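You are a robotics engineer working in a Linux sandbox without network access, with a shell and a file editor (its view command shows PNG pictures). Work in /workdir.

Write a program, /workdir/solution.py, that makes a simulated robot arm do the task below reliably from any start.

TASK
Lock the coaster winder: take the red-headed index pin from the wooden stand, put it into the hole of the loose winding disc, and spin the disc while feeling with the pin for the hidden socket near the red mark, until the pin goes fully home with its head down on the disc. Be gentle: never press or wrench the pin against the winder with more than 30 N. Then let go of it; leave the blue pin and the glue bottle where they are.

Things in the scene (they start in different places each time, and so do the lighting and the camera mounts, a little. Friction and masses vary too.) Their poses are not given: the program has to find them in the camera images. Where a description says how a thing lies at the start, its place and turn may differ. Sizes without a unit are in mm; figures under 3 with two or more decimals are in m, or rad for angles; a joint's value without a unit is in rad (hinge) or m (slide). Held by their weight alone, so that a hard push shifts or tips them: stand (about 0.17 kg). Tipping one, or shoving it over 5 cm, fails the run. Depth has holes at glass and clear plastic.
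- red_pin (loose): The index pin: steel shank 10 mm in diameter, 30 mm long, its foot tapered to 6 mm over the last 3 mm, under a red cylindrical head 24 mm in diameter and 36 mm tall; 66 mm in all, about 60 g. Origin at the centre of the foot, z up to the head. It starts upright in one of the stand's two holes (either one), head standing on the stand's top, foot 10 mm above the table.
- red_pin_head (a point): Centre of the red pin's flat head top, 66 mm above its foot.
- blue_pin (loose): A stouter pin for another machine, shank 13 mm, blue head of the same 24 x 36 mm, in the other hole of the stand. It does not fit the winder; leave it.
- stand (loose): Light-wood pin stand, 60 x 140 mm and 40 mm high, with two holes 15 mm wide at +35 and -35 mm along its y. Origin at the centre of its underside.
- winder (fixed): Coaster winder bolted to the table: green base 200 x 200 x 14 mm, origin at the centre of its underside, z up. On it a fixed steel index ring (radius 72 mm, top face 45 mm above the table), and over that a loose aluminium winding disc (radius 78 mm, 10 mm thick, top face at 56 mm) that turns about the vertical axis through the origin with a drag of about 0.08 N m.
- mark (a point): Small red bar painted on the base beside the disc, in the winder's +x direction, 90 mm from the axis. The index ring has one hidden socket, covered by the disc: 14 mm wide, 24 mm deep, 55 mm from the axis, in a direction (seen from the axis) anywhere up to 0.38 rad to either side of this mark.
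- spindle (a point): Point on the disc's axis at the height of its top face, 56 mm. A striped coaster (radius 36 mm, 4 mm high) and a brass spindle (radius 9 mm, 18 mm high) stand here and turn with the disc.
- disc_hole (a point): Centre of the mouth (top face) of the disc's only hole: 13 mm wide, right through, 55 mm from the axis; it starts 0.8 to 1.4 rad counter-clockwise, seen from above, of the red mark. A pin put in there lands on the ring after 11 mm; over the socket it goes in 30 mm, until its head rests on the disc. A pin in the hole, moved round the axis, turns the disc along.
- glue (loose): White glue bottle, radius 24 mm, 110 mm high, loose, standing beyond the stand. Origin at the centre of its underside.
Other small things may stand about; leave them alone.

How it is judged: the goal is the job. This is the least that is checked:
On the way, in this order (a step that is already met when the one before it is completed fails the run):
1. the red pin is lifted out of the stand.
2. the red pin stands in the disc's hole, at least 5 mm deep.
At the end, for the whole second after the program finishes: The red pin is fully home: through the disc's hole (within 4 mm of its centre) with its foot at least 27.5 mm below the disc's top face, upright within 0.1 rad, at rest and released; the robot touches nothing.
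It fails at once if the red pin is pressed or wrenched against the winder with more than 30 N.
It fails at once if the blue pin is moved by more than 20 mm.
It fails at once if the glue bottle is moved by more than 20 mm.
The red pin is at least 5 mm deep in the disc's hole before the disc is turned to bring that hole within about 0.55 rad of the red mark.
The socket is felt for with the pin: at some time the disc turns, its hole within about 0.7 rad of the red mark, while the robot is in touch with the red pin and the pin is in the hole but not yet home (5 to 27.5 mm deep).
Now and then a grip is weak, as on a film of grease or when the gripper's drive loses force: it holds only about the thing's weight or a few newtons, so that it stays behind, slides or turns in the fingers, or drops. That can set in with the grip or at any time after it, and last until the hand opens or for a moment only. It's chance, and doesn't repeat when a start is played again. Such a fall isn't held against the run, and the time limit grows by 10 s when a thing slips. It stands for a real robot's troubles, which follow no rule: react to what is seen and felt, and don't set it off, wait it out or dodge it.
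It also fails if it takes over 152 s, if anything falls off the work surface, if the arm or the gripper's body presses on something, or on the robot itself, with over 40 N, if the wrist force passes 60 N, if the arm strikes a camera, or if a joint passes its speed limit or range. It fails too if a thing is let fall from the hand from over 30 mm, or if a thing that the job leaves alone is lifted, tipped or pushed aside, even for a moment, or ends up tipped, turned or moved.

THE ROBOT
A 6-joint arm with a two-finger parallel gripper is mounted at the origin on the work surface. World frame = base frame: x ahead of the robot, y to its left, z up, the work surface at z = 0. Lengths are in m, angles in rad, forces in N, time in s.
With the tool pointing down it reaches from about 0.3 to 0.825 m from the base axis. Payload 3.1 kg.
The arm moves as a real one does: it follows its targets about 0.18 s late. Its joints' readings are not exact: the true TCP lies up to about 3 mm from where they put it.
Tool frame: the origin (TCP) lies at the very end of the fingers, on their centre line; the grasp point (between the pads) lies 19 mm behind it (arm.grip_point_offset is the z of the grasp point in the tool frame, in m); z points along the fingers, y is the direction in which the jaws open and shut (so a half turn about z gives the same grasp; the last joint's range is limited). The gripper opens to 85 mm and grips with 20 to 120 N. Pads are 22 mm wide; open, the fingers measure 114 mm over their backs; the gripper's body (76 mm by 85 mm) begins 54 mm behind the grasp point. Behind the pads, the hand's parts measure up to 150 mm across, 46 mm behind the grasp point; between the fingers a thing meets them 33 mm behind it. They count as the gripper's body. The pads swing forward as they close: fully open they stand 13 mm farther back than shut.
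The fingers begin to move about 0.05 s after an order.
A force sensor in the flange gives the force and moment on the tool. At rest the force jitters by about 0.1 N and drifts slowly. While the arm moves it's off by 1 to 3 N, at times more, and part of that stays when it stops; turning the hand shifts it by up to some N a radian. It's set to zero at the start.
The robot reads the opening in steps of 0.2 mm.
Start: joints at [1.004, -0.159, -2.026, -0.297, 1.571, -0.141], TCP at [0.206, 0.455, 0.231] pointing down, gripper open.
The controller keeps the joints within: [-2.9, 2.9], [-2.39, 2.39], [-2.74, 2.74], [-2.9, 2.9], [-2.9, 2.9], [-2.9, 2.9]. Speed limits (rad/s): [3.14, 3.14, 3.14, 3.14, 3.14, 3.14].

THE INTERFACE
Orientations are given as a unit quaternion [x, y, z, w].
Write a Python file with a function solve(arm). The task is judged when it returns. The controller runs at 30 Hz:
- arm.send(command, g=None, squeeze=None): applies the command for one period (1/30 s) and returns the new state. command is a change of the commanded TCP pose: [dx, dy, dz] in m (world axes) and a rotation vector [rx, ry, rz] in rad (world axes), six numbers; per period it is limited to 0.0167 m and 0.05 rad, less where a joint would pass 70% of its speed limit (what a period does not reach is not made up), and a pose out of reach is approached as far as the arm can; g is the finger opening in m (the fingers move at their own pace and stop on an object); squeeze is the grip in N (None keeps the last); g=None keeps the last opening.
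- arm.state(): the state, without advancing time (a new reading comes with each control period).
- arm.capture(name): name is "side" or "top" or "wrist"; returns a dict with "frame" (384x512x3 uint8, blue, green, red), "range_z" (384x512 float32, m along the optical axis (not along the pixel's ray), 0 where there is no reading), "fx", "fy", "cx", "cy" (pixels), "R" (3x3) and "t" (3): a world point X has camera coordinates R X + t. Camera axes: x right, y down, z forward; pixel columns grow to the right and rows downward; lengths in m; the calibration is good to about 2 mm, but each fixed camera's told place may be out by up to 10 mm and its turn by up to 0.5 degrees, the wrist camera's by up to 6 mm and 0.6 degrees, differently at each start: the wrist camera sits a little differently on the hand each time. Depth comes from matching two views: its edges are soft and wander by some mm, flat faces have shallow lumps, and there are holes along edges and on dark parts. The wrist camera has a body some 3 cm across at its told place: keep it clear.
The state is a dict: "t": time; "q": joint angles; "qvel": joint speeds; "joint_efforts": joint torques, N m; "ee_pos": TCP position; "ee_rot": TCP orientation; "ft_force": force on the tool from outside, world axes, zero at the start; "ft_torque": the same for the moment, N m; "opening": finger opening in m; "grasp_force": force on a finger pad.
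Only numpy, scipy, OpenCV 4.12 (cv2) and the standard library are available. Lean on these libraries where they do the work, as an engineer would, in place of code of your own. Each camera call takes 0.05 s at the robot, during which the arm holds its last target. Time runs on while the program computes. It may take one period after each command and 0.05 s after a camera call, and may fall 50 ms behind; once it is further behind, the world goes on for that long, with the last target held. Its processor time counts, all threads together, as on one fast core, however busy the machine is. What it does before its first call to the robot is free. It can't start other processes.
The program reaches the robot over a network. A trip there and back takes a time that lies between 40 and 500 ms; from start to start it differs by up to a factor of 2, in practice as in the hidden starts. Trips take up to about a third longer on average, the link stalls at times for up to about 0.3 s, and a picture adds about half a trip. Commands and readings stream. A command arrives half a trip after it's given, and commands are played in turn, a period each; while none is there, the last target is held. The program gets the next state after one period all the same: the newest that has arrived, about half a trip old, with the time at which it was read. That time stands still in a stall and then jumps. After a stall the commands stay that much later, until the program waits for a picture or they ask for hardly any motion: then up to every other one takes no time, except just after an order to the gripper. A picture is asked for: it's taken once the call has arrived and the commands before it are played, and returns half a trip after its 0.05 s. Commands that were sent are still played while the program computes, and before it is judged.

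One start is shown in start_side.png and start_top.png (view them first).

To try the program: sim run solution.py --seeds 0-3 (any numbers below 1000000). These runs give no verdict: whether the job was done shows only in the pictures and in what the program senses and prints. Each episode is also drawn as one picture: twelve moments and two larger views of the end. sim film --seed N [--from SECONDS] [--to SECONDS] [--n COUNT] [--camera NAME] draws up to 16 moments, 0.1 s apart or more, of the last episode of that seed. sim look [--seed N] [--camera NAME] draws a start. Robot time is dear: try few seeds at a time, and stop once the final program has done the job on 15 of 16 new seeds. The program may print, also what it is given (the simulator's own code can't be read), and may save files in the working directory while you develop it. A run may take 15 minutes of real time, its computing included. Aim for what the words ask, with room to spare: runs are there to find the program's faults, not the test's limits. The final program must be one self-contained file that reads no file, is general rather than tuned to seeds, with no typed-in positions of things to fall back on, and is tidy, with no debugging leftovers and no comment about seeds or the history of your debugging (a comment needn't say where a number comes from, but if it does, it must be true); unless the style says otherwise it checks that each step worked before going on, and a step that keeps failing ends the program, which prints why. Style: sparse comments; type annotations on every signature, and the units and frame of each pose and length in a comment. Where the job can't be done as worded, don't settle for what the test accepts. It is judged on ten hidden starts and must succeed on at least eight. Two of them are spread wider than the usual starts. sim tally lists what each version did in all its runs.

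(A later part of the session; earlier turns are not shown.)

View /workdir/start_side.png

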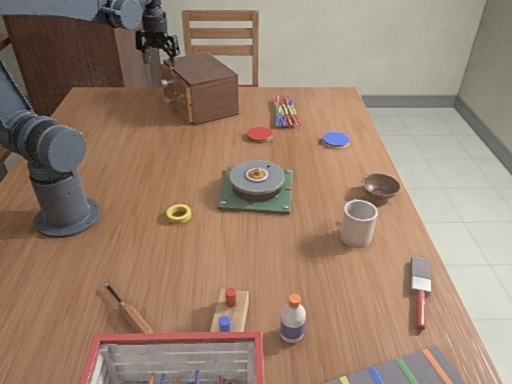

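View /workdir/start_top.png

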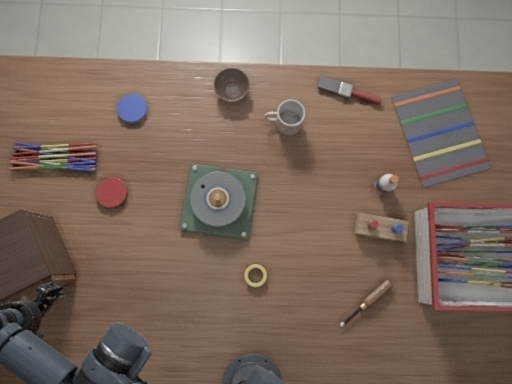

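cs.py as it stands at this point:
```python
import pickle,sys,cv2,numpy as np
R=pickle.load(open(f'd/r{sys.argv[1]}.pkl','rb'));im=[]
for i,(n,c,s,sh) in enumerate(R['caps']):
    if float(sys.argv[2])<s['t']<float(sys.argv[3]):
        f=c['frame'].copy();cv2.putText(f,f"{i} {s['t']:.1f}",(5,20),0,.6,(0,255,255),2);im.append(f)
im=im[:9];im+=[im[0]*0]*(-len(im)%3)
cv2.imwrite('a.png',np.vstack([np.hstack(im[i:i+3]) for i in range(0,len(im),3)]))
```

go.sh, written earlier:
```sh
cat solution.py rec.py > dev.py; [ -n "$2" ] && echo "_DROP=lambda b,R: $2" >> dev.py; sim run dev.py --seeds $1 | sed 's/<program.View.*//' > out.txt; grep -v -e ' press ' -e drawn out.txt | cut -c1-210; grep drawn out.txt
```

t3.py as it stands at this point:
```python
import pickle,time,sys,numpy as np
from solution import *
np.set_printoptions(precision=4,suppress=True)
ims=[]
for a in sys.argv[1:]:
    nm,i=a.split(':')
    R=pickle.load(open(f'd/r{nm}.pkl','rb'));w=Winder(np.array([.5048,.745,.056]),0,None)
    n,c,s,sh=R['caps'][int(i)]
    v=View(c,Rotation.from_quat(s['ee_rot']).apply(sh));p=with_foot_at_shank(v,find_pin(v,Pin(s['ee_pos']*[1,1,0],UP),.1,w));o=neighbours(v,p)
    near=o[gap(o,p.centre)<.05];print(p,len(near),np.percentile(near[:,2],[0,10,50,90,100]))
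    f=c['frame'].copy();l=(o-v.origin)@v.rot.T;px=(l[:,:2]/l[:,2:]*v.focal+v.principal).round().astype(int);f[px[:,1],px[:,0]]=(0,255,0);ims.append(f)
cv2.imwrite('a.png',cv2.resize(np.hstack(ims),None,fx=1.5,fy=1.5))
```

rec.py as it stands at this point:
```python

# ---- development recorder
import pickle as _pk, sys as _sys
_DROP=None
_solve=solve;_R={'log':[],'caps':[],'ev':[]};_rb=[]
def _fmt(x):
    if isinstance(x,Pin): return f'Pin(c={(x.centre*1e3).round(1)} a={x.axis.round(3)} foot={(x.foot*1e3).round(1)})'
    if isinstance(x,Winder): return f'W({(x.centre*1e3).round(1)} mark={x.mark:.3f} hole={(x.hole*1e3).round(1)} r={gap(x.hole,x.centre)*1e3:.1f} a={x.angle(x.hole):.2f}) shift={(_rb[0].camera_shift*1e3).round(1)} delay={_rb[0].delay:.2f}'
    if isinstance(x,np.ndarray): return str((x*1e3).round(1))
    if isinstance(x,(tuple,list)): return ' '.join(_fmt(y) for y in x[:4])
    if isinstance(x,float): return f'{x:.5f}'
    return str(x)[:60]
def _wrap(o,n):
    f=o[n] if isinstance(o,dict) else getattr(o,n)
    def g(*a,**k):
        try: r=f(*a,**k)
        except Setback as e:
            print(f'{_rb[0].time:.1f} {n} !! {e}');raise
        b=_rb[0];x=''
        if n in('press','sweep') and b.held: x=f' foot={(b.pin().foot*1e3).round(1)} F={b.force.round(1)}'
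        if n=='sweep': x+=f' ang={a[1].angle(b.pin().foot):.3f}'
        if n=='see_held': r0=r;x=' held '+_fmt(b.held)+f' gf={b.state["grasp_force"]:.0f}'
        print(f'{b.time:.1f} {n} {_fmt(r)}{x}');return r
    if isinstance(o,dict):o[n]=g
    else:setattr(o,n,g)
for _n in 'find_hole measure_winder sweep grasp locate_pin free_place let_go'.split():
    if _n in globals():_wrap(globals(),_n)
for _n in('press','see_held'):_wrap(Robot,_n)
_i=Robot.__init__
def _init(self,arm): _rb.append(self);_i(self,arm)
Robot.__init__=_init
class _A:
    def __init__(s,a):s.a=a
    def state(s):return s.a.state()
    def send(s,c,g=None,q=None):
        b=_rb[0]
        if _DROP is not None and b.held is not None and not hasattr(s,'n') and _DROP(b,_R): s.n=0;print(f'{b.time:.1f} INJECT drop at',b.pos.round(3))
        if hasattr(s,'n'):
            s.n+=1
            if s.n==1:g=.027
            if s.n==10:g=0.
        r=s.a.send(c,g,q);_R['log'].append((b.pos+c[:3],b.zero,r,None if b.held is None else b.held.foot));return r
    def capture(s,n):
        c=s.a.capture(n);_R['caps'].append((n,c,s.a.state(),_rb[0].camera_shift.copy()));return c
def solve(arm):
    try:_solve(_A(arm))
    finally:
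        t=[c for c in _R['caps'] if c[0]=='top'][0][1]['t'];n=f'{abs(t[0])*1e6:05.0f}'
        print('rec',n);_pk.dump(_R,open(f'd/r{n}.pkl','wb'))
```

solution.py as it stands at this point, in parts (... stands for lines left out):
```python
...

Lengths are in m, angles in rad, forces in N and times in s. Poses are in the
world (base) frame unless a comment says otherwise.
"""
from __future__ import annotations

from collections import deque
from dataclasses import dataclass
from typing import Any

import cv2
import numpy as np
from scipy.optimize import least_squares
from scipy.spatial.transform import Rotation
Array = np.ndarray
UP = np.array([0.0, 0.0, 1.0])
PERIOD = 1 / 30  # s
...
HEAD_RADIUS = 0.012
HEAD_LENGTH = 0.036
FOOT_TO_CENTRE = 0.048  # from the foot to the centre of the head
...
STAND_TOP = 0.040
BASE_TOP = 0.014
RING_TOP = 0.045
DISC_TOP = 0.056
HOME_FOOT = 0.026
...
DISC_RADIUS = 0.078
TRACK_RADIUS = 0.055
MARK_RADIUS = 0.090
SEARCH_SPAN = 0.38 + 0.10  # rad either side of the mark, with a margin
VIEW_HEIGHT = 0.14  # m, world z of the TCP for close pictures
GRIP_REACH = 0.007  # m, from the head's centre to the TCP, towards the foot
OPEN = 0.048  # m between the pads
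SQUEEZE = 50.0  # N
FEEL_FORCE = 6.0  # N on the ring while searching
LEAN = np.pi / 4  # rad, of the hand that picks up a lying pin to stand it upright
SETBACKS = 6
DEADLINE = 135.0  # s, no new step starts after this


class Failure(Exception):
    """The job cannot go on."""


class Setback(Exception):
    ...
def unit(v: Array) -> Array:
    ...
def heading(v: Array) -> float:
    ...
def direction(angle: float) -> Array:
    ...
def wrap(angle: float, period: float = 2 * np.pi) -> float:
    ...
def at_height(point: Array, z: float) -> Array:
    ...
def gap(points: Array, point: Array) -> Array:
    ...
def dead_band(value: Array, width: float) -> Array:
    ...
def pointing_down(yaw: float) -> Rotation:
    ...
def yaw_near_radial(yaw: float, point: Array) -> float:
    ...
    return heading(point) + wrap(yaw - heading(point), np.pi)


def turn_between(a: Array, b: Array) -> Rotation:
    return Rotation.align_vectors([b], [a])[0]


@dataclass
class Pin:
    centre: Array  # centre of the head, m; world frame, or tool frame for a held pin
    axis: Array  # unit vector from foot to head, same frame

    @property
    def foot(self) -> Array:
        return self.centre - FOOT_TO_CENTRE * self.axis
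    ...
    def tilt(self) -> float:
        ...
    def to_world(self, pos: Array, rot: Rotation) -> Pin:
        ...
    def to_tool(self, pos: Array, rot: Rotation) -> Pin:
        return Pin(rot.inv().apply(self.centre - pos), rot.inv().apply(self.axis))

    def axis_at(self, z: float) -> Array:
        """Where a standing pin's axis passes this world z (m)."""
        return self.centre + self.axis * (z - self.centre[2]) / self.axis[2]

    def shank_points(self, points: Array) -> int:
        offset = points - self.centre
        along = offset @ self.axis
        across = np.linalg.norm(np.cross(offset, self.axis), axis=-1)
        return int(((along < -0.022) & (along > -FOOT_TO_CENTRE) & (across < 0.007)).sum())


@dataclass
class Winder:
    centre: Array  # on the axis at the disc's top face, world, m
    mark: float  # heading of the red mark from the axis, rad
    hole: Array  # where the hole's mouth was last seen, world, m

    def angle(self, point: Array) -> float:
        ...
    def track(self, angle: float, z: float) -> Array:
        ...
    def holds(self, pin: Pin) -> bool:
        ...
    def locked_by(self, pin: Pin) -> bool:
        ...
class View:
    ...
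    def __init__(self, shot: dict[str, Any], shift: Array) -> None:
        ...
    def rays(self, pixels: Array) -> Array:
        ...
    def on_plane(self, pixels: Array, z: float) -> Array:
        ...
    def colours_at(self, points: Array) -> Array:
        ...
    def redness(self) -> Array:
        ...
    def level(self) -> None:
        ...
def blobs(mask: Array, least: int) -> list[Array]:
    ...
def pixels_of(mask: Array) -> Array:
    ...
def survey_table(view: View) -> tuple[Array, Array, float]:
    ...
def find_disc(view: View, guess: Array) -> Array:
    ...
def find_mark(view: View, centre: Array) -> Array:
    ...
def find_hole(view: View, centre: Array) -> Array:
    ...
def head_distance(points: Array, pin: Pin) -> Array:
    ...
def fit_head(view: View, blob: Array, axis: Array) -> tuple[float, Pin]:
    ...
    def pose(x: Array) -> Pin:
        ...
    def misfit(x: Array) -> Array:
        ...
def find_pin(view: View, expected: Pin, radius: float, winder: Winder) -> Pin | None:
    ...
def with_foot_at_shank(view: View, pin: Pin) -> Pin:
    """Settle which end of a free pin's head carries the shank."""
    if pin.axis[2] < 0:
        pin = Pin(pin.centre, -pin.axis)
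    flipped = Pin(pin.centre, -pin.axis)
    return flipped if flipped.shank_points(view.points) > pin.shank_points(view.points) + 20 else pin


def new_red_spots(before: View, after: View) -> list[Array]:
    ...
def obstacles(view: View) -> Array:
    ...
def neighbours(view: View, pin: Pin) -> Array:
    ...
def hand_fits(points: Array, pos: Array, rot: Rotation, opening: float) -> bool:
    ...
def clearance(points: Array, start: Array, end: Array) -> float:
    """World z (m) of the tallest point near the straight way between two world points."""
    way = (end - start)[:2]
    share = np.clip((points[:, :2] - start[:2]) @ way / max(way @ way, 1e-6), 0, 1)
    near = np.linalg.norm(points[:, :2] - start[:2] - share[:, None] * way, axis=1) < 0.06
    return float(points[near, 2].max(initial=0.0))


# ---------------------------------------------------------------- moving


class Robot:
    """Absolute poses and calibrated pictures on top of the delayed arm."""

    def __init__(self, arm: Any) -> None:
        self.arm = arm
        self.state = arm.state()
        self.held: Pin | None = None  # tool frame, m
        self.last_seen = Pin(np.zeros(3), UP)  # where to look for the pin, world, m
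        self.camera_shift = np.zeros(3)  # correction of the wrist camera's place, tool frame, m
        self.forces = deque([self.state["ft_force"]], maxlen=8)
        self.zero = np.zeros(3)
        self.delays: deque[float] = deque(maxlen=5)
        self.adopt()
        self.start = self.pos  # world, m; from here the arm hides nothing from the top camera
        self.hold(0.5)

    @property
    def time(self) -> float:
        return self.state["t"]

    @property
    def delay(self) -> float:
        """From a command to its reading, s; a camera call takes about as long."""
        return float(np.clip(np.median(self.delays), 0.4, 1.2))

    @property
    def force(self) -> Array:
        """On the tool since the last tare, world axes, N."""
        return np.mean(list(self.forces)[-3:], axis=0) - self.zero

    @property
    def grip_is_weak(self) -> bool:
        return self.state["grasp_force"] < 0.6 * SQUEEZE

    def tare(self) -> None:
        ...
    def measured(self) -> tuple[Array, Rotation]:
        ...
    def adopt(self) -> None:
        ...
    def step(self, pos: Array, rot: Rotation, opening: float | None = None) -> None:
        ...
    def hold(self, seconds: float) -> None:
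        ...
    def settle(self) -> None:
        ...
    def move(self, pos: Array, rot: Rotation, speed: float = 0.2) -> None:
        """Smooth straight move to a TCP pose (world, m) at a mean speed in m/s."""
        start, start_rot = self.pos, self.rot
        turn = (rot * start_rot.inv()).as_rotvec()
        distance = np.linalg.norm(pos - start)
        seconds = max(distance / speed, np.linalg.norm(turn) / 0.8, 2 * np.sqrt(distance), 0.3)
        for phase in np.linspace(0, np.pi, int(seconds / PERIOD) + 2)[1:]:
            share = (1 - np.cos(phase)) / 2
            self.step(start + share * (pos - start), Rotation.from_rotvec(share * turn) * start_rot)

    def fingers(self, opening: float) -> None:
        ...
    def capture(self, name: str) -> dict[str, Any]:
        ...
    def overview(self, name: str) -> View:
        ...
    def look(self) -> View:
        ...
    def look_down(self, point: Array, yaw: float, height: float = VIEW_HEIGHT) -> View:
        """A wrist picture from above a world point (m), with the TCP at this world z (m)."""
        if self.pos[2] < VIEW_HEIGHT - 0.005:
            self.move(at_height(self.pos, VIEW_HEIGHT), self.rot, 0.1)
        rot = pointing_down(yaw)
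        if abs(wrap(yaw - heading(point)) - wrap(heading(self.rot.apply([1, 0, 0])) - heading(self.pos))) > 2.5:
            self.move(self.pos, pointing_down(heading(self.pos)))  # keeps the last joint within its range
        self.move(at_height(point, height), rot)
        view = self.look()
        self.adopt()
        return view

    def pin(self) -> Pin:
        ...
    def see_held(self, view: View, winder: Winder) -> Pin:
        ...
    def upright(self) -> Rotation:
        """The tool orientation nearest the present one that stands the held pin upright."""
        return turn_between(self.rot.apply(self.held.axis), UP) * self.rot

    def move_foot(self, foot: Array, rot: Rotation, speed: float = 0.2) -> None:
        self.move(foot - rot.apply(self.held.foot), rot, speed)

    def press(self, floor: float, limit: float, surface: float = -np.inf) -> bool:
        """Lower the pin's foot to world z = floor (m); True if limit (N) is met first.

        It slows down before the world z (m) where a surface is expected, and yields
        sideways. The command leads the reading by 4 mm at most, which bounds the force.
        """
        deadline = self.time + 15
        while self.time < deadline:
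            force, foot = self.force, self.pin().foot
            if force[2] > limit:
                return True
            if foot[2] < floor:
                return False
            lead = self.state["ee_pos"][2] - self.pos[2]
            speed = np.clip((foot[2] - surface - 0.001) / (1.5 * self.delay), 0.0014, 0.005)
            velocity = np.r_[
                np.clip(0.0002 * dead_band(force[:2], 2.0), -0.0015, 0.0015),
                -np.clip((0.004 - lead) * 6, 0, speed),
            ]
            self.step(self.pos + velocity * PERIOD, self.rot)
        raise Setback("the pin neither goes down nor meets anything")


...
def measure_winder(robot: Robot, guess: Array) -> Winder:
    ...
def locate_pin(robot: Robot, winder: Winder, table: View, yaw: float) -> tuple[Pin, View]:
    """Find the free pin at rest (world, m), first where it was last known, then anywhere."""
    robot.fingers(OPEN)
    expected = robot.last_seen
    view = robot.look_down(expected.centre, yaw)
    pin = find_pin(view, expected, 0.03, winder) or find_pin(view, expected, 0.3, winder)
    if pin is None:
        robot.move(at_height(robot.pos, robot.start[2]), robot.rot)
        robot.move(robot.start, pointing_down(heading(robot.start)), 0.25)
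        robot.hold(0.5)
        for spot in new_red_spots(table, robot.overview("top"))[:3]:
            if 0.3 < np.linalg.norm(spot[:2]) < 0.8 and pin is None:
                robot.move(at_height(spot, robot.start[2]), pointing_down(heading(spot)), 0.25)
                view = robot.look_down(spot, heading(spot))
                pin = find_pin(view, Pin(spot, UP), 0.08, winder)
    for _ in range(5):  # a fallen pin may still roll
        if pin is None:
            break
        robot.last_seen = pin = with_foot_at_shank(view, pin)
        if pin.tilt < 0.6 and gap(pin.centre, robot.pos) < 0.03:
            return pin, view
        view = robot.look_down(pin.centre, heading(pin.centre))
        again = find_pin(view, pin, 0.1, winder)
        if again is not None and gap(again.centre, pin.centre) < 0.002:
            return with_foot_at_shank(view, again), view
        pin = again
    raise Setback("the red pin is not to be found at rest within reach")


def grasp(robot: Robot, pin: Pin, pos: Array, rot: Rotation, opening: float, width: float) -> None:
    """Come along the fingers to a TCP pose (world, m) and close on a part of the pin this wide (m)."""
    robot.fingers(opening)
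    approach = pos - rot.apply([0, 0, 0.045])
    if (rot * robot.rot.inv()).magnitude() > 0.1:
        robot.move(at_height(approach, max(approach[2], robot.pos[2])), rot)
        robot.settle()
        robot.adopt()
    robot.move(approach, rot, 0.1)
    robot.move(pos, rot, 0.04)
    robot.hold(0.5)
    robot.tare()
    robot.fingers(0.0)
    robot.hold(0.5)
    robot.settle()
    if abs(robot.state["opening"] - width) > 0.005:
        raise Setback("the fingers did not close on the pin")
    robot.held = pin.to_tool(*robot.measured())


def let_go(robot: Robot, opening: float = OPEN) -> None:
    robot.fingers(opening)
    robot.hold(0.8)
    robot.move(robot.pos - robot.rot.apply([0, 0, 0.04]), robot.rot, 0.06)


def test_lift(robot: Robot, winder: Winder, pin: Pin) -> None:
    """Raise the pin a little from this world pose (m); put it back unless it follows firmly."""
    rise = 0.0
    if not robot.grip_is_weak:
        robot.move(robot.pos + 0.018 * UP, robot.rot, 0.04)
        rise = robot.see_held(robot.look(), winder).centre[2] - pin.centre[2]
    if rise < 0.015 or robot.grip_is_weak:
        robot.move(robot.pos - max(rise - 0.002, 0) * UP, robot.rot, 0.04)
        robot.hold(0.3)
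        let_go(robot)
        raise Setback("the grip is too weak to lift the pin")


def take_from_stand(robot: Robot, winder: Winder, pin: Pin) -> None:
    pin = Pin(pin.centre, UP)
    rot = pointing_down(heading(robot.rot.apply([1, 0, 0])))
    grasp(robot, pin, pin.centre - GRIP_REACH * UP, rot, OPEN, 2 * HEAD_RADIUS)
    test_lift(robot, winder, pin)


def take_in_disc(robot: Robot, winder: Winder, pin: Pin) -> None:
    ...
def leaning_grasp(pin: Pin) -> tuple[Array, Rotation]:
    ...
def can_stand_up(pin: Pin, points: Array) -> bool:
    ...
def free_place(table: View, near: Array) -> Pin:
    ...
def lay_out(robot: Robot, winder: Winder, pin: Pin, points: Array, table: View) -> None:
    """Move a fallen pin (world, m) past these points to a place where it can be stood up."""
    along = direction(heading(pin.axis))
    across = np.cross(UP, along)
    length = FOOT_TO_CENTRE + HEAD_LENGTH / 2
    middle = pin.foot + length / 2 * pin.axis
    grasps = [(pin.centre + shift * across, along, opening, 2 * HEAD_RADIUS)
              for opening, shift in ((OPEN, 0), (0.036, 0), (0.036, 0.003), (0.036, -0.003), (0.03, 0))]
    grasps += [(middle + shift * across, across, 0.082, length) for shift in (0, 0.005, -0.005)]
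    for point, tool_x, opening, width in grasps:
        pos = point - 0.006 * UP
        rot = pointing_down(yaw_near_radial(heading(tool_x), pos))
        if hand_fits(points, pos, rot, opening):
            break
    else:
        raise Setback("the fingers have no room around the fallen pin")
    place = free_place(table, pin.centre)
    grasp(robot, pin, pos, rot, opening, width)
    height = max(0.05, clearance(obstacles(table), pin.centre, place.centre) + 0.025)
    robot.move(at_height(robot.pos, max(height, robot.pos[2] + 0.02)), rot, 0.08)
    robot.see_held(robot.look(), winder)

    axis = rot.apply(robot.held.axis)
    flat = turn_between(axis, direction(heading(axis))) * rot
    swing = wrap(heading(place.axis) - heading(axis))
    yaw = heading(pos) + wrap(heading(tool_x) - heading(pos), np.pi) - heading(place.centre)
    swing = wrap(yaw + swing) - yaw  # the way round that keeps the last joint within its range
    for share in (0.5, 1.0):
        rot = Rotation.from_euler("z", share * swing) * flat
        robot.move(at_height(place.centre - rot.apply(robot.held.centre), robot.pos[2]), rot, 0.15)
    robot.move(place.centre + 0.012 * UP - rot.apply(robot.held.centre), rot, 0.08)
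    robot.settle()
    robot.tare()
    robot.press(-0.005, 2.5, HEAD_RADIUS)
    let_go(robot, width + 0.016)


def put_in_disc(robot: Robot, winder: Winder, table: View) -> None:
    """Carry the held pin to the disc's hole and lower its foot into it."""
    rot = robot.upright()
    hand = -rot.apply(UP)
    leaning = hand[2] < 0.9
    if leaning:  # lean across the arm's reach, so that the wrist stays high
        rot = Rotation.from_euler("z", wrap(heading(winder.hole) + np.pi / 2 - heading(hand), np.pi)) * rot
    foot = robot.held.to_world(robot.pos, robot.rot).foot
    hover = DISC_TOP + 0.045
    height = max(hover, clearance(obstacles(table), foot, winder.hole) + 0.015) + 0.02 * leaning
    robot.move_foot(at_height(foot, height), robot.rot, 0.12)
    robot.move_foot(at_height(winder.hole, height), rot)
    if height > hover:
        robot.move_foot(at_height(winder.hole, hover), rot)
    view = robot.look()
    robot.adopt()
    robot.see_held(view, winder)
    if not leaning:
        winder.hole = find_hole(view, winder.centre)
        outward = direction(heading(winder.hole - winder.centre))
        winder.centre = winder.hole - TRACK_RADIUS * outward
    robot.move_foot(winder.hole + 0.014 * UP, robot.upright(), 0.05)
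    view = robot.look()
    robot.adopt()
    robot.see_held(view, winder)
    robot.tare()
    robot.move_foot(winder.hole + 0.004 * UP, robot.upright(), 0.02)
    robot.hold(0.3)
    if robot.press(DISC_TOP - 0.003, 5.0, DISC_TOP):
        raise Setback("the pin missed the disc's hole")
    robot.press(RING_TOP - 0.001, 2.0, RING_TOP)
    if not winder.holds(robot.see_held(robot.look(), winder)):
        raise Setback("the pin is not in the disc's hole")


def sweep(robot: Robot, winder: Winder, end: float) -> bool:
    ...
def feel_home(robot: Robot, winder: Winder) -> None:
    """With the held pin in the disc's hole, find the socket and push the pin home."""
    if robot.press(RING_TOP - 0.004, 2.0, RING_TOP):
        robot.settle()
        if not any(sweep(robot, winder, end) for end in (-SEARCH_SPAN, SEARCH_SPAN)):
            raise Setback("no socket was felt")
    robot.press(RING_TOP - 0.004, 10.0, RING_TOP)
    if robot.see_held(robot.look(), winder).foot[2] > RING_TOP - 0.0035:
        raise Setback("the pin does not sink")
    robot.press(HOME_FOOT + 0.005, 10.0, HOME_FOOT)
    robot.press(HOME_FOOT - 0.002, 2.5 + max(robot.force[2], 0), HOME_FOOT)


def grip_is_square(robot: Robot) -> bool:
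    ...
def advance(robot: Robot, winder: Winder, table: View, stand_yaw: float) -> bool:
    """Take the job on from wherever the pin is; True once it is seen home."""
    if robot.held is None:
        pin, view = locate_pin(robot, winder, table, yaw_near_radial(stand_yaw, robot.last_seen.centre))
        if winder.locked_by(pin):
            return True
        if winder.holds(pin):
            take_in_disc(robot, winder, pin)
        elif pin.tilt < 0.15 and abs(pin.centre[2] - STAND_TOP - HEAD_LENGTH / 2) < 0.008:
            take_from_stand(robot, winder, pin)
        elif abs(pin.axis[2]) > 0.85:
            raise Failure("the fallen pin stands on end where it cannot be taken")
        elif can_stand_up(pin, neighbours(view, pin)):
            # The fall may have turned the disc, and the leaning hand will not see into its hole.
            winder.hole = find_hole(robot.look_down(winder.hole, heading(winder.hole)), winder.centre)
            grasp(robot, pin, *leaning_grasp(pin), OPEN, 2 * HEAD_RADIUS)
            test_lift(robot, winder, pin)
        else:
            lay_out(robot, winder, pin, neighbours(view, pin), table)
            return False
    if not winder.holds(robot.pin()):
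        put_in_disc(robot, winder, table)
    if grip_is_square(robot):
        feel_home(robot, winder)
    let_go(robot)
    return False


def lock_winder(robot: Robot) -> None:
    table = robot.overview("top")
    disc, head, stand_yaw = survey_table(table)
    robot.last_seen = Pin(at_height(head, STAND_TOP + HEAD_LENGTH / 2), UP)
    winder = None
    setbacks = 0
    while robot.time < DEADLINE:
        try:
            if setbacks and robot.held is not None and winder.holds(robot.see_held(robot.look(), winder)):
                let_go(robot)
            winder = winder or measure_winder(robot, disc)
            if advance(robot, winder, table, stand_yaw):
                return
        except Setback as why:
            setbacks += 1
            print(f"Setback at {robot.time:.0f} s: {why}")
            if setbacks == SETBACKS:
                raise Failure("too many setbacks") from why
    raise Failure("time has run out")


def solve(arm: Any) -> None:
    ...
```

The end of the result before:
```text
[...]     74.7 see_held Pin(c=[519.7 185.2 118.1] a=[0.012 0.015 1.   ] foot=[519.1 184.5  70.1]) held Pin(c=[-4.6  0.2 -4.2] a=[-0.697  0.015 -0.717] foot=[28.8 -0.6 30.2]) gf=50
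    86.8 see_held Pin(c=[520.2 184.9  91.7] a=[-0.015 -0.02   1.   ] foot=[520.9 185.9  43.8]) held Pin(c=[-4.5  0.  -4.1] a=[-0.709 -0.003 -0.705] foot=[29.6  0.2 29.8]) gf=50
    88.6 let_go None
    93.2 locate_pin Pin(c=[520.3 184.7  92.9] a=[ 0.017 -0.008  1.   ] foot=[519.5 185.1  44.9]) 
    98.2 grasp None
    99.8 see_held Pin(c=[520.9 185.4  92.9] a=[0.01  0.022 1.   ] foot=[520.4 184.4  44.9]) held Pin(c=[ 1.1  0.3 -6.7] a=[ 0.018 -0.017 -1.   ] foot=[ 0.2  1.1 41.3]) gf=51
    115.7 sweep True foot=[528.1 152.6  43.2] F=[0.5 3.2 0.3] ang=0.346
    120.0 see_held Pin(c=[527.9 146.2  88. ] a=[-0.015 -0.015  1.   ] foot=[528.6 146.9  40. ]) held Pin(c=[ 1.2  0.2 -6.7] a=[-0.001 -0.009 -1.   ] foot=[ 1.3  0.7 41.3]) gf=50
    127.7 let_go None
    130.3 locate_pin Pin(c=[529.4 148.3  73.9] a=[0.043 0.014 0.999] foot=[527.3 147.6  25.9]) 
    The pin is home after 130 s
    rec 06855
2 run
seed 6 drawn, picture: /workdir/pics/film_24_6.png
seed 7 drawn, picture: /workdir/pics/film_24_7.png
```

```bash
cd /workdir; grep press out.txt; python3 cs.py 25435 25 74; sim film --seed 6 --from 57 --to 65 --n 12 --camera side
```

View /workdir/a.png

```text
    52.4 press False foot=[526.5 124.9  53. ] F=[0.2 0.  0.3]
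    56.2 press False foot=[526.5 124.9  44. ] F=[-0.1 -0.3  0.5]
    46.2 press True foot=[443.4  26.   11.4] F=[-0.6  0.4  2.5]
    81.1 press False foot=[519.6 185.1  53. ] F=[ 0.5 -0.2  0.1]
    85.2 press True foot=[519.9 185.2  44. ] F=[-0.3 -0.4  2.2]
    105.0 press True foot=[521.5 184.7  44.7] F=[-3.5 -0.   2.2]
    118.3 press False foot=[527.5 146.   40.7] F=[ 1.   5.  -7.3]
    123.0 press False foot=[528.9 147.2  30.6] F=[ 0.3  7.5 -6.9]
    126.2 press True foot=[530.5 148.9  25.9] F=[-3.1 -0.6  2.6]
picture: /workdir/pics/part_0_6.png
```

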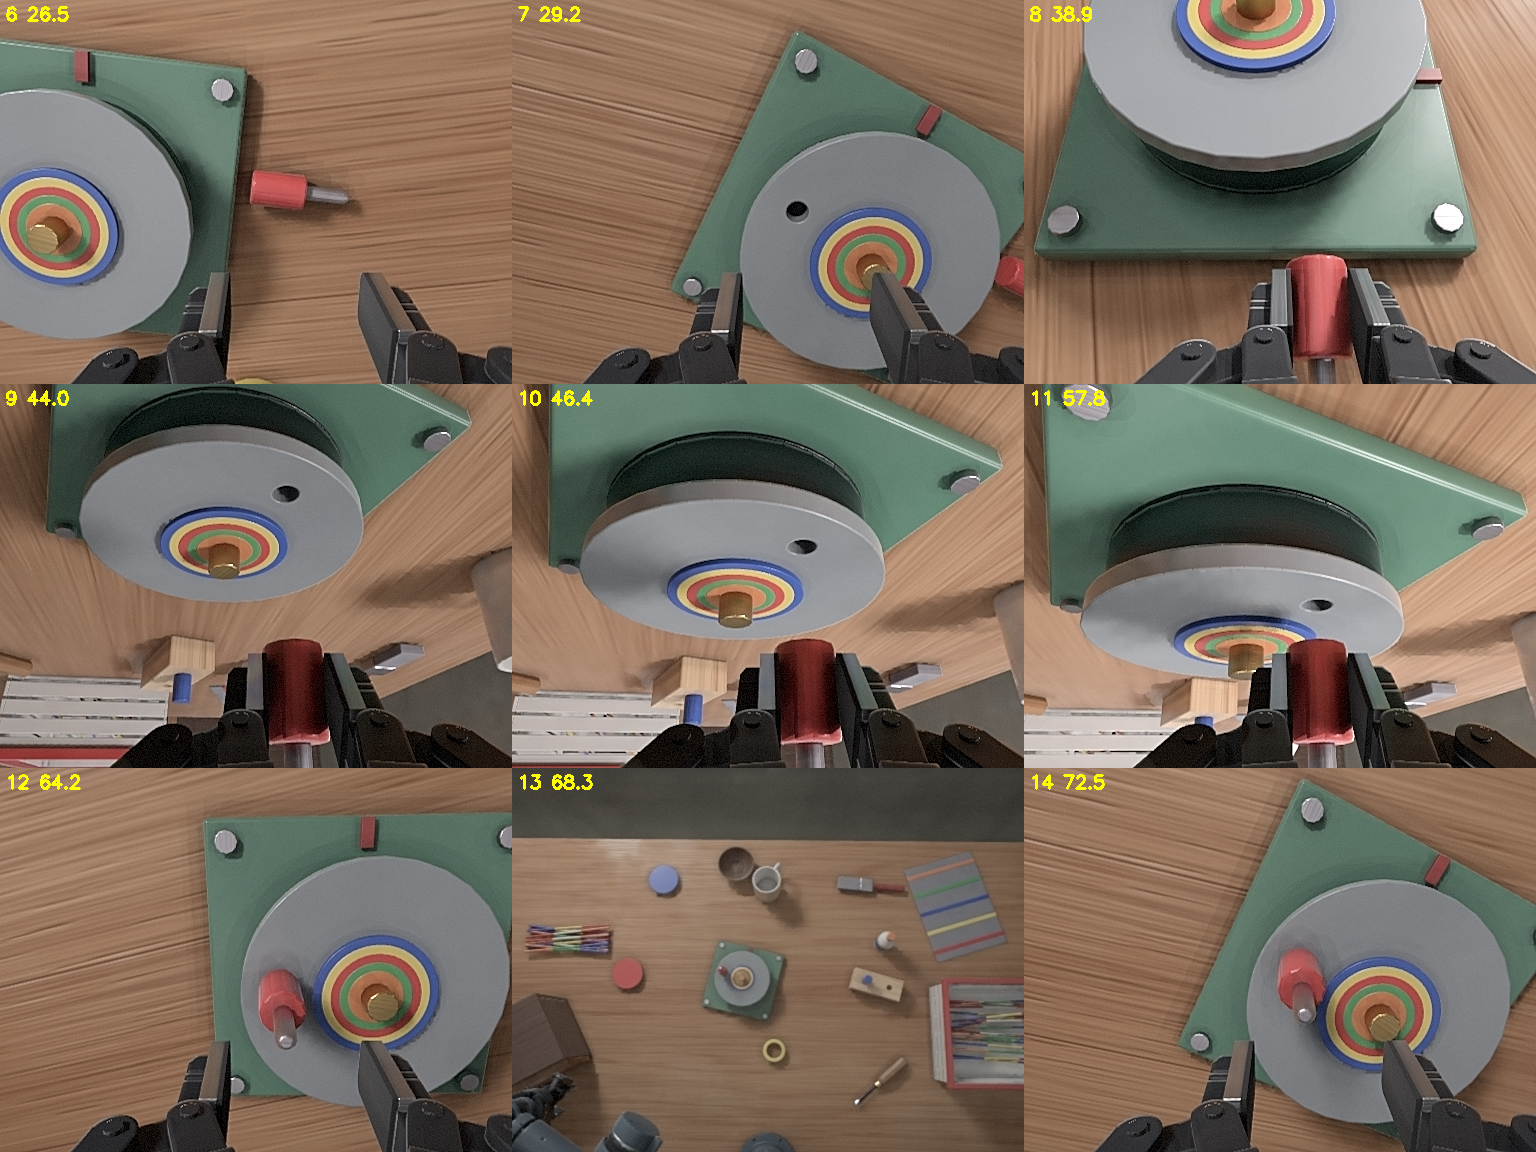

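```bash
cd /workdir; python3 - <<'E'
s=open('solution.py').read()
def rep(a,b):
    global s
    assert s.count(a)==1,a
    s=s.replace(a,b)
a=s.index("    def shank_points");b=s.index("@dataclass\nclass Winder")
s=s[:a]+'''    def shank_score(self, points: Array) -> int:
        """World points (m) on the shank, less those close beside it: a flat face scores nothing."""
        offset = points - self.centre
        along = offset @ self.axis
        offset = offset[(along < -0.022) & (along > -0.046)]
        sideways = offset - np.outer(offset @ self.axis, self.axis)
        across = np.linalg.norm(sideways, axis=1)
        return int((across < 0.0065).sum() - ((across > 0.008) & (across < 0.0145) & (sideways[:, 2] > -0.005)).sum())


'''+s[b:]
rep("    return flipped if flipped.shank_points(view.points) > pin.shank_points(view.points) + 20 else pin",
"""    standing = pin.tilt < 0.6  # its shank is hidden in a hole
    return flipped if flipped.shank_score(view.points) > (50 if standing else pin.shank_score(view.points)) else pin""")
rep('''    robot.settle()
    robot.tare()


def leaning_grasp''','''    robot.settle()


def leaning_grasp''')
rep("np.linalg.norm(turn) / 0.8","np.linalg.norm(turn) / 0.72")
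rep("DEADLINE = 135.0","DEADLINE = 145.0")
rep("surface: float = -np.inf) -> bool:","surface: float, creep: float = 0.0014) -> bool:")
rep('''        It slows down before the world z (m) where a surface is expected, and yields
        sideways. The command leads the reading by 4 mm at most, which bounds the force.''','''        It slows to creep (m/s) before the world z (m) of a surface it may meet, and yields
        sideways. The command leads the reading by 4 mm at most, which bounds the force.''')
rep("0.0014, 0.005)","creep, 0.005)")
a=s.index("    if not leaning:\n");b=s.index("    robot.press(RING_TOP - 0.001")
s=s[:a]+'''    if leaning:  # the hole's floor does not show from aside, but the rim does
        hole = winder.hole + find_disc(view, winder.centre) - winder.centre
    else:
        hole = winder.hole = find_hole(view, winder.centre)
        winder.centre = hole - TRACK_RADIUS * direction(heading(hole - winder.centre))
    robot.move_foot(hole + 0.009 * UP, robot.upright(), 0.05)
    view = robot.look()
    robot.adopt()
    foot = robot.see_held(view, winder).foot
    robot.tare()
    robot.move_foot(at_height(hole, foot[2] - 0.002), robot.upright(), 0.02)
    if robot.press(hole[2] - 0.003, 5.0, hole[2], 0.0025) and not winder.holds(robot.pin()):
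        raise Setback("the pin missed the disc's hole")
'''+s[b:]
rep("    robot.press(RING_TOP - 0.001, 2.0, RING_TOP)\n","    ring = hole[2] - DISC_TOP + RING_TOP\n    robot.press(ring - 0.001, 2.0, ring)\n")
rep("robot.press(RING_TOP - 0.004, 10.0, RING_TOP)","robot.press(RING_TOP - 0.004, 8.0, RING_TOP, 0.0025)")
rep('''def let_go(robot: Robot, opening: float = OPEN) -> None:
    robot.fingers(opening)''','''def let_go(robot: Robot) -> None:
    robot.fingers(robot.state["opening"] + 0.016)''')
rep("let_go(robot, width + 0.016)","let_go(robot)")
rep('''> 0.005:
        raise Setback("the fingers did not''','''> 0.005:
        let_go(robot)
        raise Setback("the fingers did not''')
rep('''    robot.move(at_height(robot.pos, max(height, robot.pos[2] + 0.02)), rot, 0.08)
    robot.see_held(robot.look(), winder)
''','''    robot.move(at_height(robot.pos, max(height, robot.pos[2] + 0.005)), rot, 0.1)
''')
rep("    grasp(robot, pin, pos, rot, opening, width)\n","    grasp(robot, pin, pos, rot, opening, width)\n    test_lift(robot, winder, pin)\n")
rep("if setbacks and robot.held","if robot.held")
rep("view = robot.look_down(pin.centre, heading(pin.centre))","view = robot.look_down(pin.centre, robot.yaw)")
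rep('''    @property
    def grip_is_weak''','''    @property
    def yaw(self) -> float:
        return heading(self.rot.apply([1, 0, 0]))

    @property
    def grip_is_weak''')
rep("wrap(heading(self.rot.apply([1, 0, 0])) - heading(self.pos))","wrap(self.yaw - heading(self.pos))")
rep('''    rot = pointing_down(heading(robot.rot.apply([1, 0, 0])))
    grasp(robot, pin, pin.centre - GRIP_REACH * UP, rot, OPEN''','''    grasp(robot, pin, pin.centre - GRIP_REACH * UP, pointing_down(robot.yaw), OPEN''')
open('solution.py','w').write(s)
E
cat > t4.py <<'E'
import pickle,time,sys,numpy as np
from solution import *
np.set_printoptions(precision=4,suppress=True)
for nm,cen in(('25435',[.5048,.0745,.056]),('06855',[.4744,.1545,.056])):
    R=pickle.load(open(f'd/r{nm}.pkl','rb'));w=Winder(np.array(cen),0,None)
    for i,(n,c,s,sh) in enumerate(R['caps'][:18]):
        if n=='top' or i<3:continue
        r=Rotation.from_quat(s['ee_rot']);v=View(c,r.apply(sh))
        if r.apply(UP)[2]>-.9 and gap(s['ee_pos'],w.centre)<.1:
            try:print(nm,i,'disc',(find_disc(v,w.centre)-cen)*1e3)
            except Setback as e:print(nm,i,e)
        elif s['opening']>.03:
            p=find_pin(v,Pin(s['ee_pos']*[1,1,0],UP),.1,w)
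            if p:print(nm,i,p,p.shank_score(v.points),Pin(p.centre,-p.axis).shank_score(v.points))
E
python3 t4.py
```

```text
25435 3 Pin(centre=array([ 0.4834, -0.3437,  0.0579]), axis=array([ 0.0512, -0.004 ,  0.9987])) 0 0
25435 5 Pin(centre=array([ 0.4992, -0.0568,  0.0119]), axis=array([ 0.2487,  0.9686, -0.0072])) 481 -66
25435 6 Pin(centre=array([ 0.4992, -0.0566,  0.0118]), axis=array([0.2324, 0.9724, 0.0198])) 438 -24
25435 9 disc [ 0.5889 -0.3552  0.4675]
25435 10 the disc's rim is not clear
25435 11 the disc's rim is not clear
06855 3 Pin(centre=array([ 0.3877, -0.2071,  0.0582]), axis=array([0.0333, 0.0075, 0.9994])) 0 0
06855 5 Pin(centre=array([ 0.4466, -0.0001,  0.0119]), axis=array([ 0.1749,  0.9846, -0.0046])) 465 0
06855 6 Pin(centre=array([ 0.4464, -0.0001,  0.0119]), axis=array([0.1634, 0.9866, 0.0006])) 453 0
06855 8 Pin(centre=array([ 0.4402, -0.0215,  0.0118]), axis=array([ 0.0657,  0.9978, -0.0038])) 0 464
06855 9 Pin(centre=array([ 0.4402, -0.0215,  0.012 ]), axis=array([ 0.0495,  0.9987, -0.0105])) 0 471
06855 12 disc [ 0.5738 -1.0268  0.1224]
06855 13 the disc's rim is not clear
06855 14 the disc's rim is not clear
06855 15 Pin(centre=array([0.5203, 0.1847, 0.0929]), axis=array([ 0.013 , -0.0081,  0.9999])) -694 0
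```

```bash
cd /workdir; python3 - <<'E'
s=open('solution.py').read()
def rep(a,b):
    global s
    assert s.count(a)==1,a
    s=s.replace(a,b)
rep('''        hole = winder.hole + find_disc(view, winder.centre) - winder.centre
''','''        hole = winder.hole
        with suppress(Setback):
            hole = hole + find_disc(view, winder.centre) - winder.centre
''')
rep("from dataclasses","from contextlib import suppress\nfrom dataclasses")
open('solution.py','w').write(s)
E
sed -i "s/cut -c1-210/cut -c1-125/" go.sh
bash go.sh 8-9 "len(R['caps'])==5 and b.pos[2]>.13 and gap(b.pos,_W[0].hole)<.012" >/dev/null 2>&1 <<< "" & sleep 0; kill %1 2>/dev/null; wait; sim tally | tail -8
```

```text
version 3, ex1.py: 1 runs, on seeds 0; peak wrist force 2 N, highest fall 0 mm, largest shift of a thing to be left alone 0 mm
version 4, ex1.py: 1 runs, on seeds 0; peak wrist force 18 N, highest fall 0 mm, largest shift of a thing to be left alone 0 mm
version 5, ex2.py: 3 runs, on seeds 1-3; peak wrist force 3 N, highest fall 0 mm, largest shift of a thing to be left alone 0 mm
version 6, dev.py: 4 runs, on seeds 0-3; peak wrist force 22 N, highest fall 0 mm, largest shift of a thing to be left alone 1 mm
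version 7, dev.py: 4 runs, on seeds 0,4-6; peak wrist force 19 N, highest fall 0 mm, largest shift of a thing to be left alone 1 mm
version 8, dev.py: 2 runs, on seeds 6-7; peak wrist force 4 N, highest fall 67 mm, largest shift of a thing to be left alone 1 mm
version 9, dev.py: 2 runs, on seeds 6-7; peak wrist force 16 N, highest fall 70 mm, largest shift of a thing to be left alone 1 mm
The program as it stands hasn't run.
```

```bash
cd /workdir; sed -i "s/^        b=_rb\[0\];x=''/        b=_rb[0];x=''\n        if n=='measure_winder':_R['hole']=r.hole/" rec.py
bash go.sh 8-9 "b.pos[2]>.13 and gap(b.state['ee_pos'],R['hole'])<.03"; bash go.sh 10-11 "b.state['ee_pos'][2]>.11"
```

```text
seed 8: ran (151.89 s, 1.11 s of it while the program computed)
  peaks (forces smoothed over 0.04 s; joint_speed as a share of its limit): {'wrist_N': 14.85, 'joint_speed': 0.43}
  printed:
    8.6 find_hole [513.1 307.   57. ]
    8.6 measure_winder W([510.1 249.2  56. ] mark=0.173 hole=[513.8 305.   56.1] r=55.9 a=1.33) shift=[1.2 1.8 0.9] delay=0.7
    12.6 locate_pin Pin(c=[ 491.9 -242.8   58.1] a=[0.019 0.019 1.   ] foot=[ 491.  -243.7   10.1]) 
    16.3 grasp None
    18.2 see_held Pin(c=[ 492.6 -242.7   75.7] a=[0.01  0.002 1.   ] foot=[ 492.1 -242.8   27.7]) held Pin(c=[ 0.7 -0.1 -6.6]
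    22.1 INJECT drop at [0.513 0.305 0.142]
    23.1 see_held Pin(c=[508.1 311.5  92.6] a=[-0.079  0.166  0.983] foot=[511.9 303.5  45.4]) held Pin(c=[-5.9 -6.2 49.9] a=
    23.1 find_hole [515.7 301.9  56.7]
    Setback at 23 s: the pin has left the fingers
    25.2 locate_pin Pin(c=[502.6 321.1  88.2] a=[-0.273  0.427  0.862] foot=[515.8 300.6  46.8]) 
    33.0 let_go None
    33.0 grasp !! the fingers did not close on the pin
    Setback at 33 s: the fingers did not close on the pin
    37.6 locate_pin Pin(c=[529.2 307.2  67.7] a=[-0.67   0.742 -0.018] foot=[561.4 271.5  68.6]) 
    37.6 free_place Pin(c=[362.3 402.2  12. ] a=[ 0.743 -0.669  0.   ] foot=[326.7 434.3  12. ])
    43.4 grasp None
    45.3 see_held Pin(c=[529.6 306.9  85.1] a=[-0.68   0.733 -0.002] foot=[562.3 271.7  85.2]) held Pin(c=[ 0.  -0.2 -5.2] a=
    58.6 let_go None
    66.4 locate_pin Pin(c=[362.9 401.7  11.7] a=[ 0.73  -0.684 -0.   ] foot=[327.8 434.5  11.7]) 
    68.9 find_hole [559.4 271.7  56.5]
    76.7 grasp None
    78.8 let_go None
    Setback at 79 s: the grip is too weak to lift the pin
    86.7 locate_pin Pin(c=[362.5 401.8  11.9] a=[ 0.726 -0.688 -0.01 ] foot=[327.7 434.8  12.4]) 
    89.4 find_hole [559.4 272.7  56.3]
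    97.7 grasp None
    99.7 see_held Pin(c=[361.6 402.3  29.1] a=[ 0.722 -0.692  0.009] foot=[327.  435.5  28.6]) held Pin(c=[-5.6 -0.2 -4.3] a=
    107.8 see_held Pin(c=[559.4 273.  149.1] a=[-0.013 -0.013  1.   ] foot=[560.  273.7 101.1]) held Pin(c=[-5.4 -0.2 -4.5] a
    110.3 see_held Pin(c=[560.6 274.3 112. ] a=[0.013 0.009 1.   ] foot=[560.  273.9  64. ]) held Pin(c=[-5.4 -0.2 -4.2] a=[-
    118.9 see_held Pin(c=[561.3 274.9  92.4] a=[ 0.003 -0.005  1.   ] foot=[561.1 275.1  44.4]) held Pin(c=[-5.4 -0.1 -4.4] a
    120.7 let_go None
    125.5 locate_pin Pin(c=[560.7 273.5  92.9] a=[0.004 0.012 1.   ] foot=[560.5 272.9  44.9]) 
    130.7 grasp None
    132.1 see_held Pin(c=[561.1 273.5  92.7] a=[0.012 0.005 1.   ] foot=[560.5 273.2  44.7]) held Pin(c=[ 0.5 -0.2 -6.6] a=[ 
    139.1 sweep True foot=[562.6 258.   43.1] F=[1.1 1.6 1.1] ang=0.029
    144.2 see_held Pin(c=[564.3 254.7  87. ] a=[-0.007 -0.001  1.   ] foot=[564.6 254.7  39. ]) held Pin(c=[ 0.7 -0.1 -6.6] a
    150.1 let_go None
    Stopped at 150 s: time has run out
    rec 37471
seed 9: ran (139.95 s, 1.7 s of it while the program computed)
  peaks (forces smoothed over 0.04 s; joint_speed as a share of its limit): {'wrist_N': 43.28, 'joint_speed': 0.4}
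  printed:
    8.7 find_hole [471.6  74.9  57.8]
    8.7 measure_winder W([462.7  23.1  56. ] mark=0.166 hole=[471.8  77.4  56.1] r=55.0 a=1.24) shift=[-1.3 -2.1  1.7] delay=
    11.6 locate_pin Pin(c=[ 440.8 -255.2   58.1] a=[ 0.016 -0.023  1.   ] foot=[ 440.  -254.1   10.1]) 
    15.2 grasp None
    17.1 see_held Pin(c=[ 440.4 -255.7   75.3] a=[ 0.006 -0.016  1.   ] foot=[ 440.1 -255.    27.3]) held Pin(c=[-0.4  0.5 -6
    19.8 INJECT drop at [0.472 0.078 0.143]
    20.9 see_held !! the pin does not show between the fingers
    Setback at 21 s: the pin does not show between the fingers
    Setback at 21 s: the pin has left the fingers
    22.9 locate_pin Pin(c=[472.8  97.1  88.3] a=[0.04  0.495 0.868] foot=[470.8  73.4  46.6]) 
    28.6 let_go None
    28.6 grasp !! the fingers did not close on the pin
    Setback at 29 s: the fingers did not close on the pin
    39.7 locate_pin Pin(c=[464.9 296.2  11.7] a=[-0.984 -0.178  0.016] foot=[512.1 304.8  10.9]) 
    39.7 free_place Pin(c=[462.6 275.8  12. ] a=[ 0.512 -0.859  0.   ] foot=[438.1 317.   12. ])
    45.2 grasp None
    47.2 see_held Pin(c=[464.2 295.1  28.5] a=[-0.979 -0.203 -0.001] foot=[511.2 304.8  28.6]) held Pin(c=[-0.9  0.8 -5. ] a=
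    58.1 let_go None
    65.3 locate_pin Pin(c=[462.4 275.2  11.9] a=[ 0.499 -0.866 -0.007] foot=[438.4 316.8  12.2]) 
    67.8 find_hole [415.7  51.3  56.3]
    75.9 grasp None
    77.8 see_held Pin(c=[462.  276.6  28.2] a=[ 0.493 -0.87  -0.002] foot=[438.4 318.4  28.3]) held Pin(c=[-5.9  0.4 -3.4] a=
    82.7 see_held Pin(c=[415.9  51.7 149.2] a=[-0.003 -0.007  1.   ] foot=[416.   52.  101.2]) held Pin(c=[-5.8  0.5 -3.7] a=
    85.1 see_held Pin(c=[417.2  51.1 113.5] a=[-0.015 -0.002  1.   ] foot=[418.   51.2  65.5]) held Pin(c=[-5.6  0.5 -3.4] a=
    93.5 see_held Pin(c=[417.6  50.8  92.5] a=[-0.004 -0.008  1.   ] foot=[417.8  51.2  44.5]) held Pin(c=[-5.4  0.4 -3.4] a=
    95.2 let_go None
    99.6 locate_pin Pin(c=[415.3  50.1  93.1] a=[0.014 0.019 1.   ] foot=[414.6  49.2  45.1]) 
    104.5 grasp None
    106.0 see_held Pin(c=[415.7  49.   92.8] a=[ 0.019 -0.014  1.   ] foot=[414.8  49.7  44.9]) held Pin(c=[ 0.8  0.6 -6.5] a
    130.2 sweep True foot=[509.4  51.8  43.4] F=[-2.9  0.7  1.5] ang=0.385
    132.9 see_held Pin(c=[511.2  44.1  90. ] a=[ 0.006 -0.032  0.999] foot=[510.9  45.6  42.1]) held Pin(c=[ 0.7  0.3 -6.6] a
    Setback at 133 s: the pin does not sink
    134.4 see_held Pin(c=[511.3  44.   90. ] a=[-0.002 -0.018  1.   ] foot=[511.4  44.9  42. ]) held Pin(c=[ 0.8  0.3 -6.6] a
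    136.0 let_go None
    138.1 locate_pin Pin(c=[511.5  46.4  74. ] a=[0.017 0.023 1.   ] foot=[510.7  45.3  26. ]) 
    The pin is home after 138 s
    rec 09870
2 run
seed 8 drawn, picture: /workdir/pics/film_26_8.png
seed 9 drawn, picture: /workdir/pics/film_26_9.png
seed 10: ran (137.7 s, 1.03 s of it while the program computed)
  peaks (forces smoothed over 0.04 s; joint_speed as a share of its limit): {'wrist_N': 13.85, 'joint_speed': 0.52}
  printed:
    9.1 find_hole [531.8  83.1  53.3]
    9.1 measure_winder W([488.2  43.   56. ] mark=-0.457 hole=[531.4  77.9  56. ] r=55.5 a=1.14) shift=[ 2.7  4.5 -2.7] delay
    12.1 locate_pin Pin(c=[ 428.7 -236.1   57.9] a=[0.041 0.006 0.999] foot=[ 426.7 -236.3    9.9]) 
    15.7 grasp None
    17.8 see_held Pin(c=[ 429.4 -236.5   75.4] a=[ 0.015 -0.011  1.   ] foot=[ 428.7 -236.    27.4]) held Pin(c=[ 0.5  0.7 -6
    Setback at 19 s: the pin has left the fingers
    20.6 locate_pin Pin(c=[ 428.3 -236.1   58. ] a=[0.028 0.    1.   ] foot=[ 426.9 -236.1   10.1]) 
    24.2 grasp None
    26.2 see_held Pin(c=[ 428.9 -236.4   75.2] a=[ 0.019 -0.012  1.   ] foot=[ 428.  -235.9   27.2]) held Pin(c=[ 0.5  0.5 -6
    27.3 INJECT drop at [ 0.444 -0.187  0.143]
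    Setback at 28 s: the pin has left the fingers
    33.0 locate_pin Pin(c=[470.4 -83.3  11.8] a=[0.522 0.853 0.006] foot=[ 445.3 -124.2   11.5]) 
    33.0 free_place Pin(c=[ 420.4 -120.9   12. ] a=[0.276 0.961 0.   ] foot=[ 407.1 -167.    12. ])
    39.0 grasp None
    41.1 see_held Pin(c=[471.3 -83.1  28.9] a=[ 0.517  0.856 -0.009] foot=[ 446.5 -124.2   29.4]) held Pin(c=[ 0.7  0.6 -5.2]
    51.4 let_go None
    57.4 locate_pin Pin(c=[ 419.8 -121.7   11.9] a=[0.282 0.959 0.009] foot=[ 406.3 -167.7   11.5]) 
    60.0 find_hole [531.5  76.1  56.1]
    68.3 grasp None
    70.4 see_held Pin(c=[ 419.4 -121.    29.7] a=[ 0.272  0.962 -0.01 ] foot=[ 406.4 -167.2   30.2]) held Pin(c=[-6.3  0.7 -5
    75.3 see_held Pin(c=[531.4  75.8 149.3] a=[0.015 0.008 1.   ] foot=[530.7  75.4 101.3]) held Pin(c=[-6.3  0.7 -6.2] a=[-0
    77.8 see_held Pin(c=[531.5  76.2 113. ] a=[-0.003 -0.005  1.   ] foot=[531.6  76.4  65. ]) held Pin(c=[-6.3  0.7 -6.2] a=
    87.0 see_held Pin(c=[531.7  76.1  91.2] a=[-0.004 -0.002  1.   ] foot=[531.9  76.2  43.2]) held Pin(c=[-6.1  0.7 -6.1] a=
    88.7 let_go None
    93.3 locate_pin Pin(c=[532.8  75.7  92.7] a=[0.019 0.005 1.   ] foot=[531.9  75.4  44.7]) 
    97.8 grasp None
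    99.4 see_held Pin(c=[533.1  74.4  92.6] a=[ 0.024 -0.018  1.   ] foot=[531.9  75.3  44.6]) held Pin(c=[ 0.4  0.7 -6.6] a=
    119.5 sweep True foot=[529.7   8.7  43.5] F=[1.2 2.5 2.1] ang=-0.236
    127.3 see_held Pin(c=[527.4   6.5  87.3] a=[-0.013 -0.003  1.   ] foot=[528.    6.7  39.3]) held Pin(c=[ 0.5  0.7 -6.6] a
    133.6 let_go None
    136.0 locate_pin Pin(c=[528.3   6.2  73.9] a=[0.01  0.019 1.   ] foot=[527.8   5.3  25.9]) 
    The pin is home after 136 s
    rec 29799
seed 11: ran (45.02 s, 1.12 s of it while the program computed)
  peaks (forces smoothed over 0.04 s; joint_speed as a share of its limit): {'wrist_N': 4.22, 'joint_speed': 0.36}
  printed:
    8.7 find_hole [464.3 195.3  53.8]
    8.7 measure_winder W([417.1 179.6  56. ] mark=-0.582 hole=[469.4 196.5  56. ] r=55.0 a=0.89) shift=[ 4.6 -2.5 -2.2] delay
    12.8 locate_pin Pin(c=[ 383.6 -280.    57.9] a=[0.034 0.03  0.999] foot=[ 381.9 -281.4   10. ]) 
    16.6 grasp None
    18.7 see_held Pin(c=[ 384.2 -279.2   75.6] a=[0.024 0.005 1.   ] foot=[ 383.  -279.5   27.6]) held Pin(c=[ 0.6 -0.7 -6.7]
    19.8 INJECT drop at [ 0.392 -0.232  0.142]
    Setback at 21 s: the pin has left the fingers
    26.1 locate_pin Pin(c=[ 486.8 -176.1   11.5] a=[-0.802 -0.598  0.001] foot=[ 525.2 -147.4   11.4]) 
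    Setback at 26 s: the fingers have no room around the fallen pin
    30.4 locate_pin Pin(c=[ 486.7 -176.5   11.5] a=[-0.783 -0.622  0.012] foot=[ 524.3 -146.6   11. ]) 
    Setback at 30 s: the fingers have no room around the fallen pin
    34.7 locate_pin Pin(c=[ 486.5 -176.4   11.4] a=[-0.784 -0.62   0.012] foot=[ 524.1 -146.7   10.9]) 
    Setback at 35 s: the fingers have no room around the fallen pin
    39.0 locate_pin Pin(c=[ 486.5 -176.3   11.6] a=[-0.797 -0.604 -0.006] foot=[ 524.8 -147.3   11.8]) 
    Setback at 39 s: the fingers have no room around the fallen pin
    43.3 locate_pin Pin(c=[ 486.6 -176.2   11.5] a=[-0.789 -0.614  0.018] foot=[ 524.5 -146.8   10.6]) 
    Setback at 43 s: the fingers have no room around the fallen pin
    Stopped at 43 s: too many setbacks
    rec 10905
2 run
seed 10 drawn, picture: /workdir/pics/film_28_10.png
seed 11 drawn, picture: /workdir/pics/film_28_11.png
```

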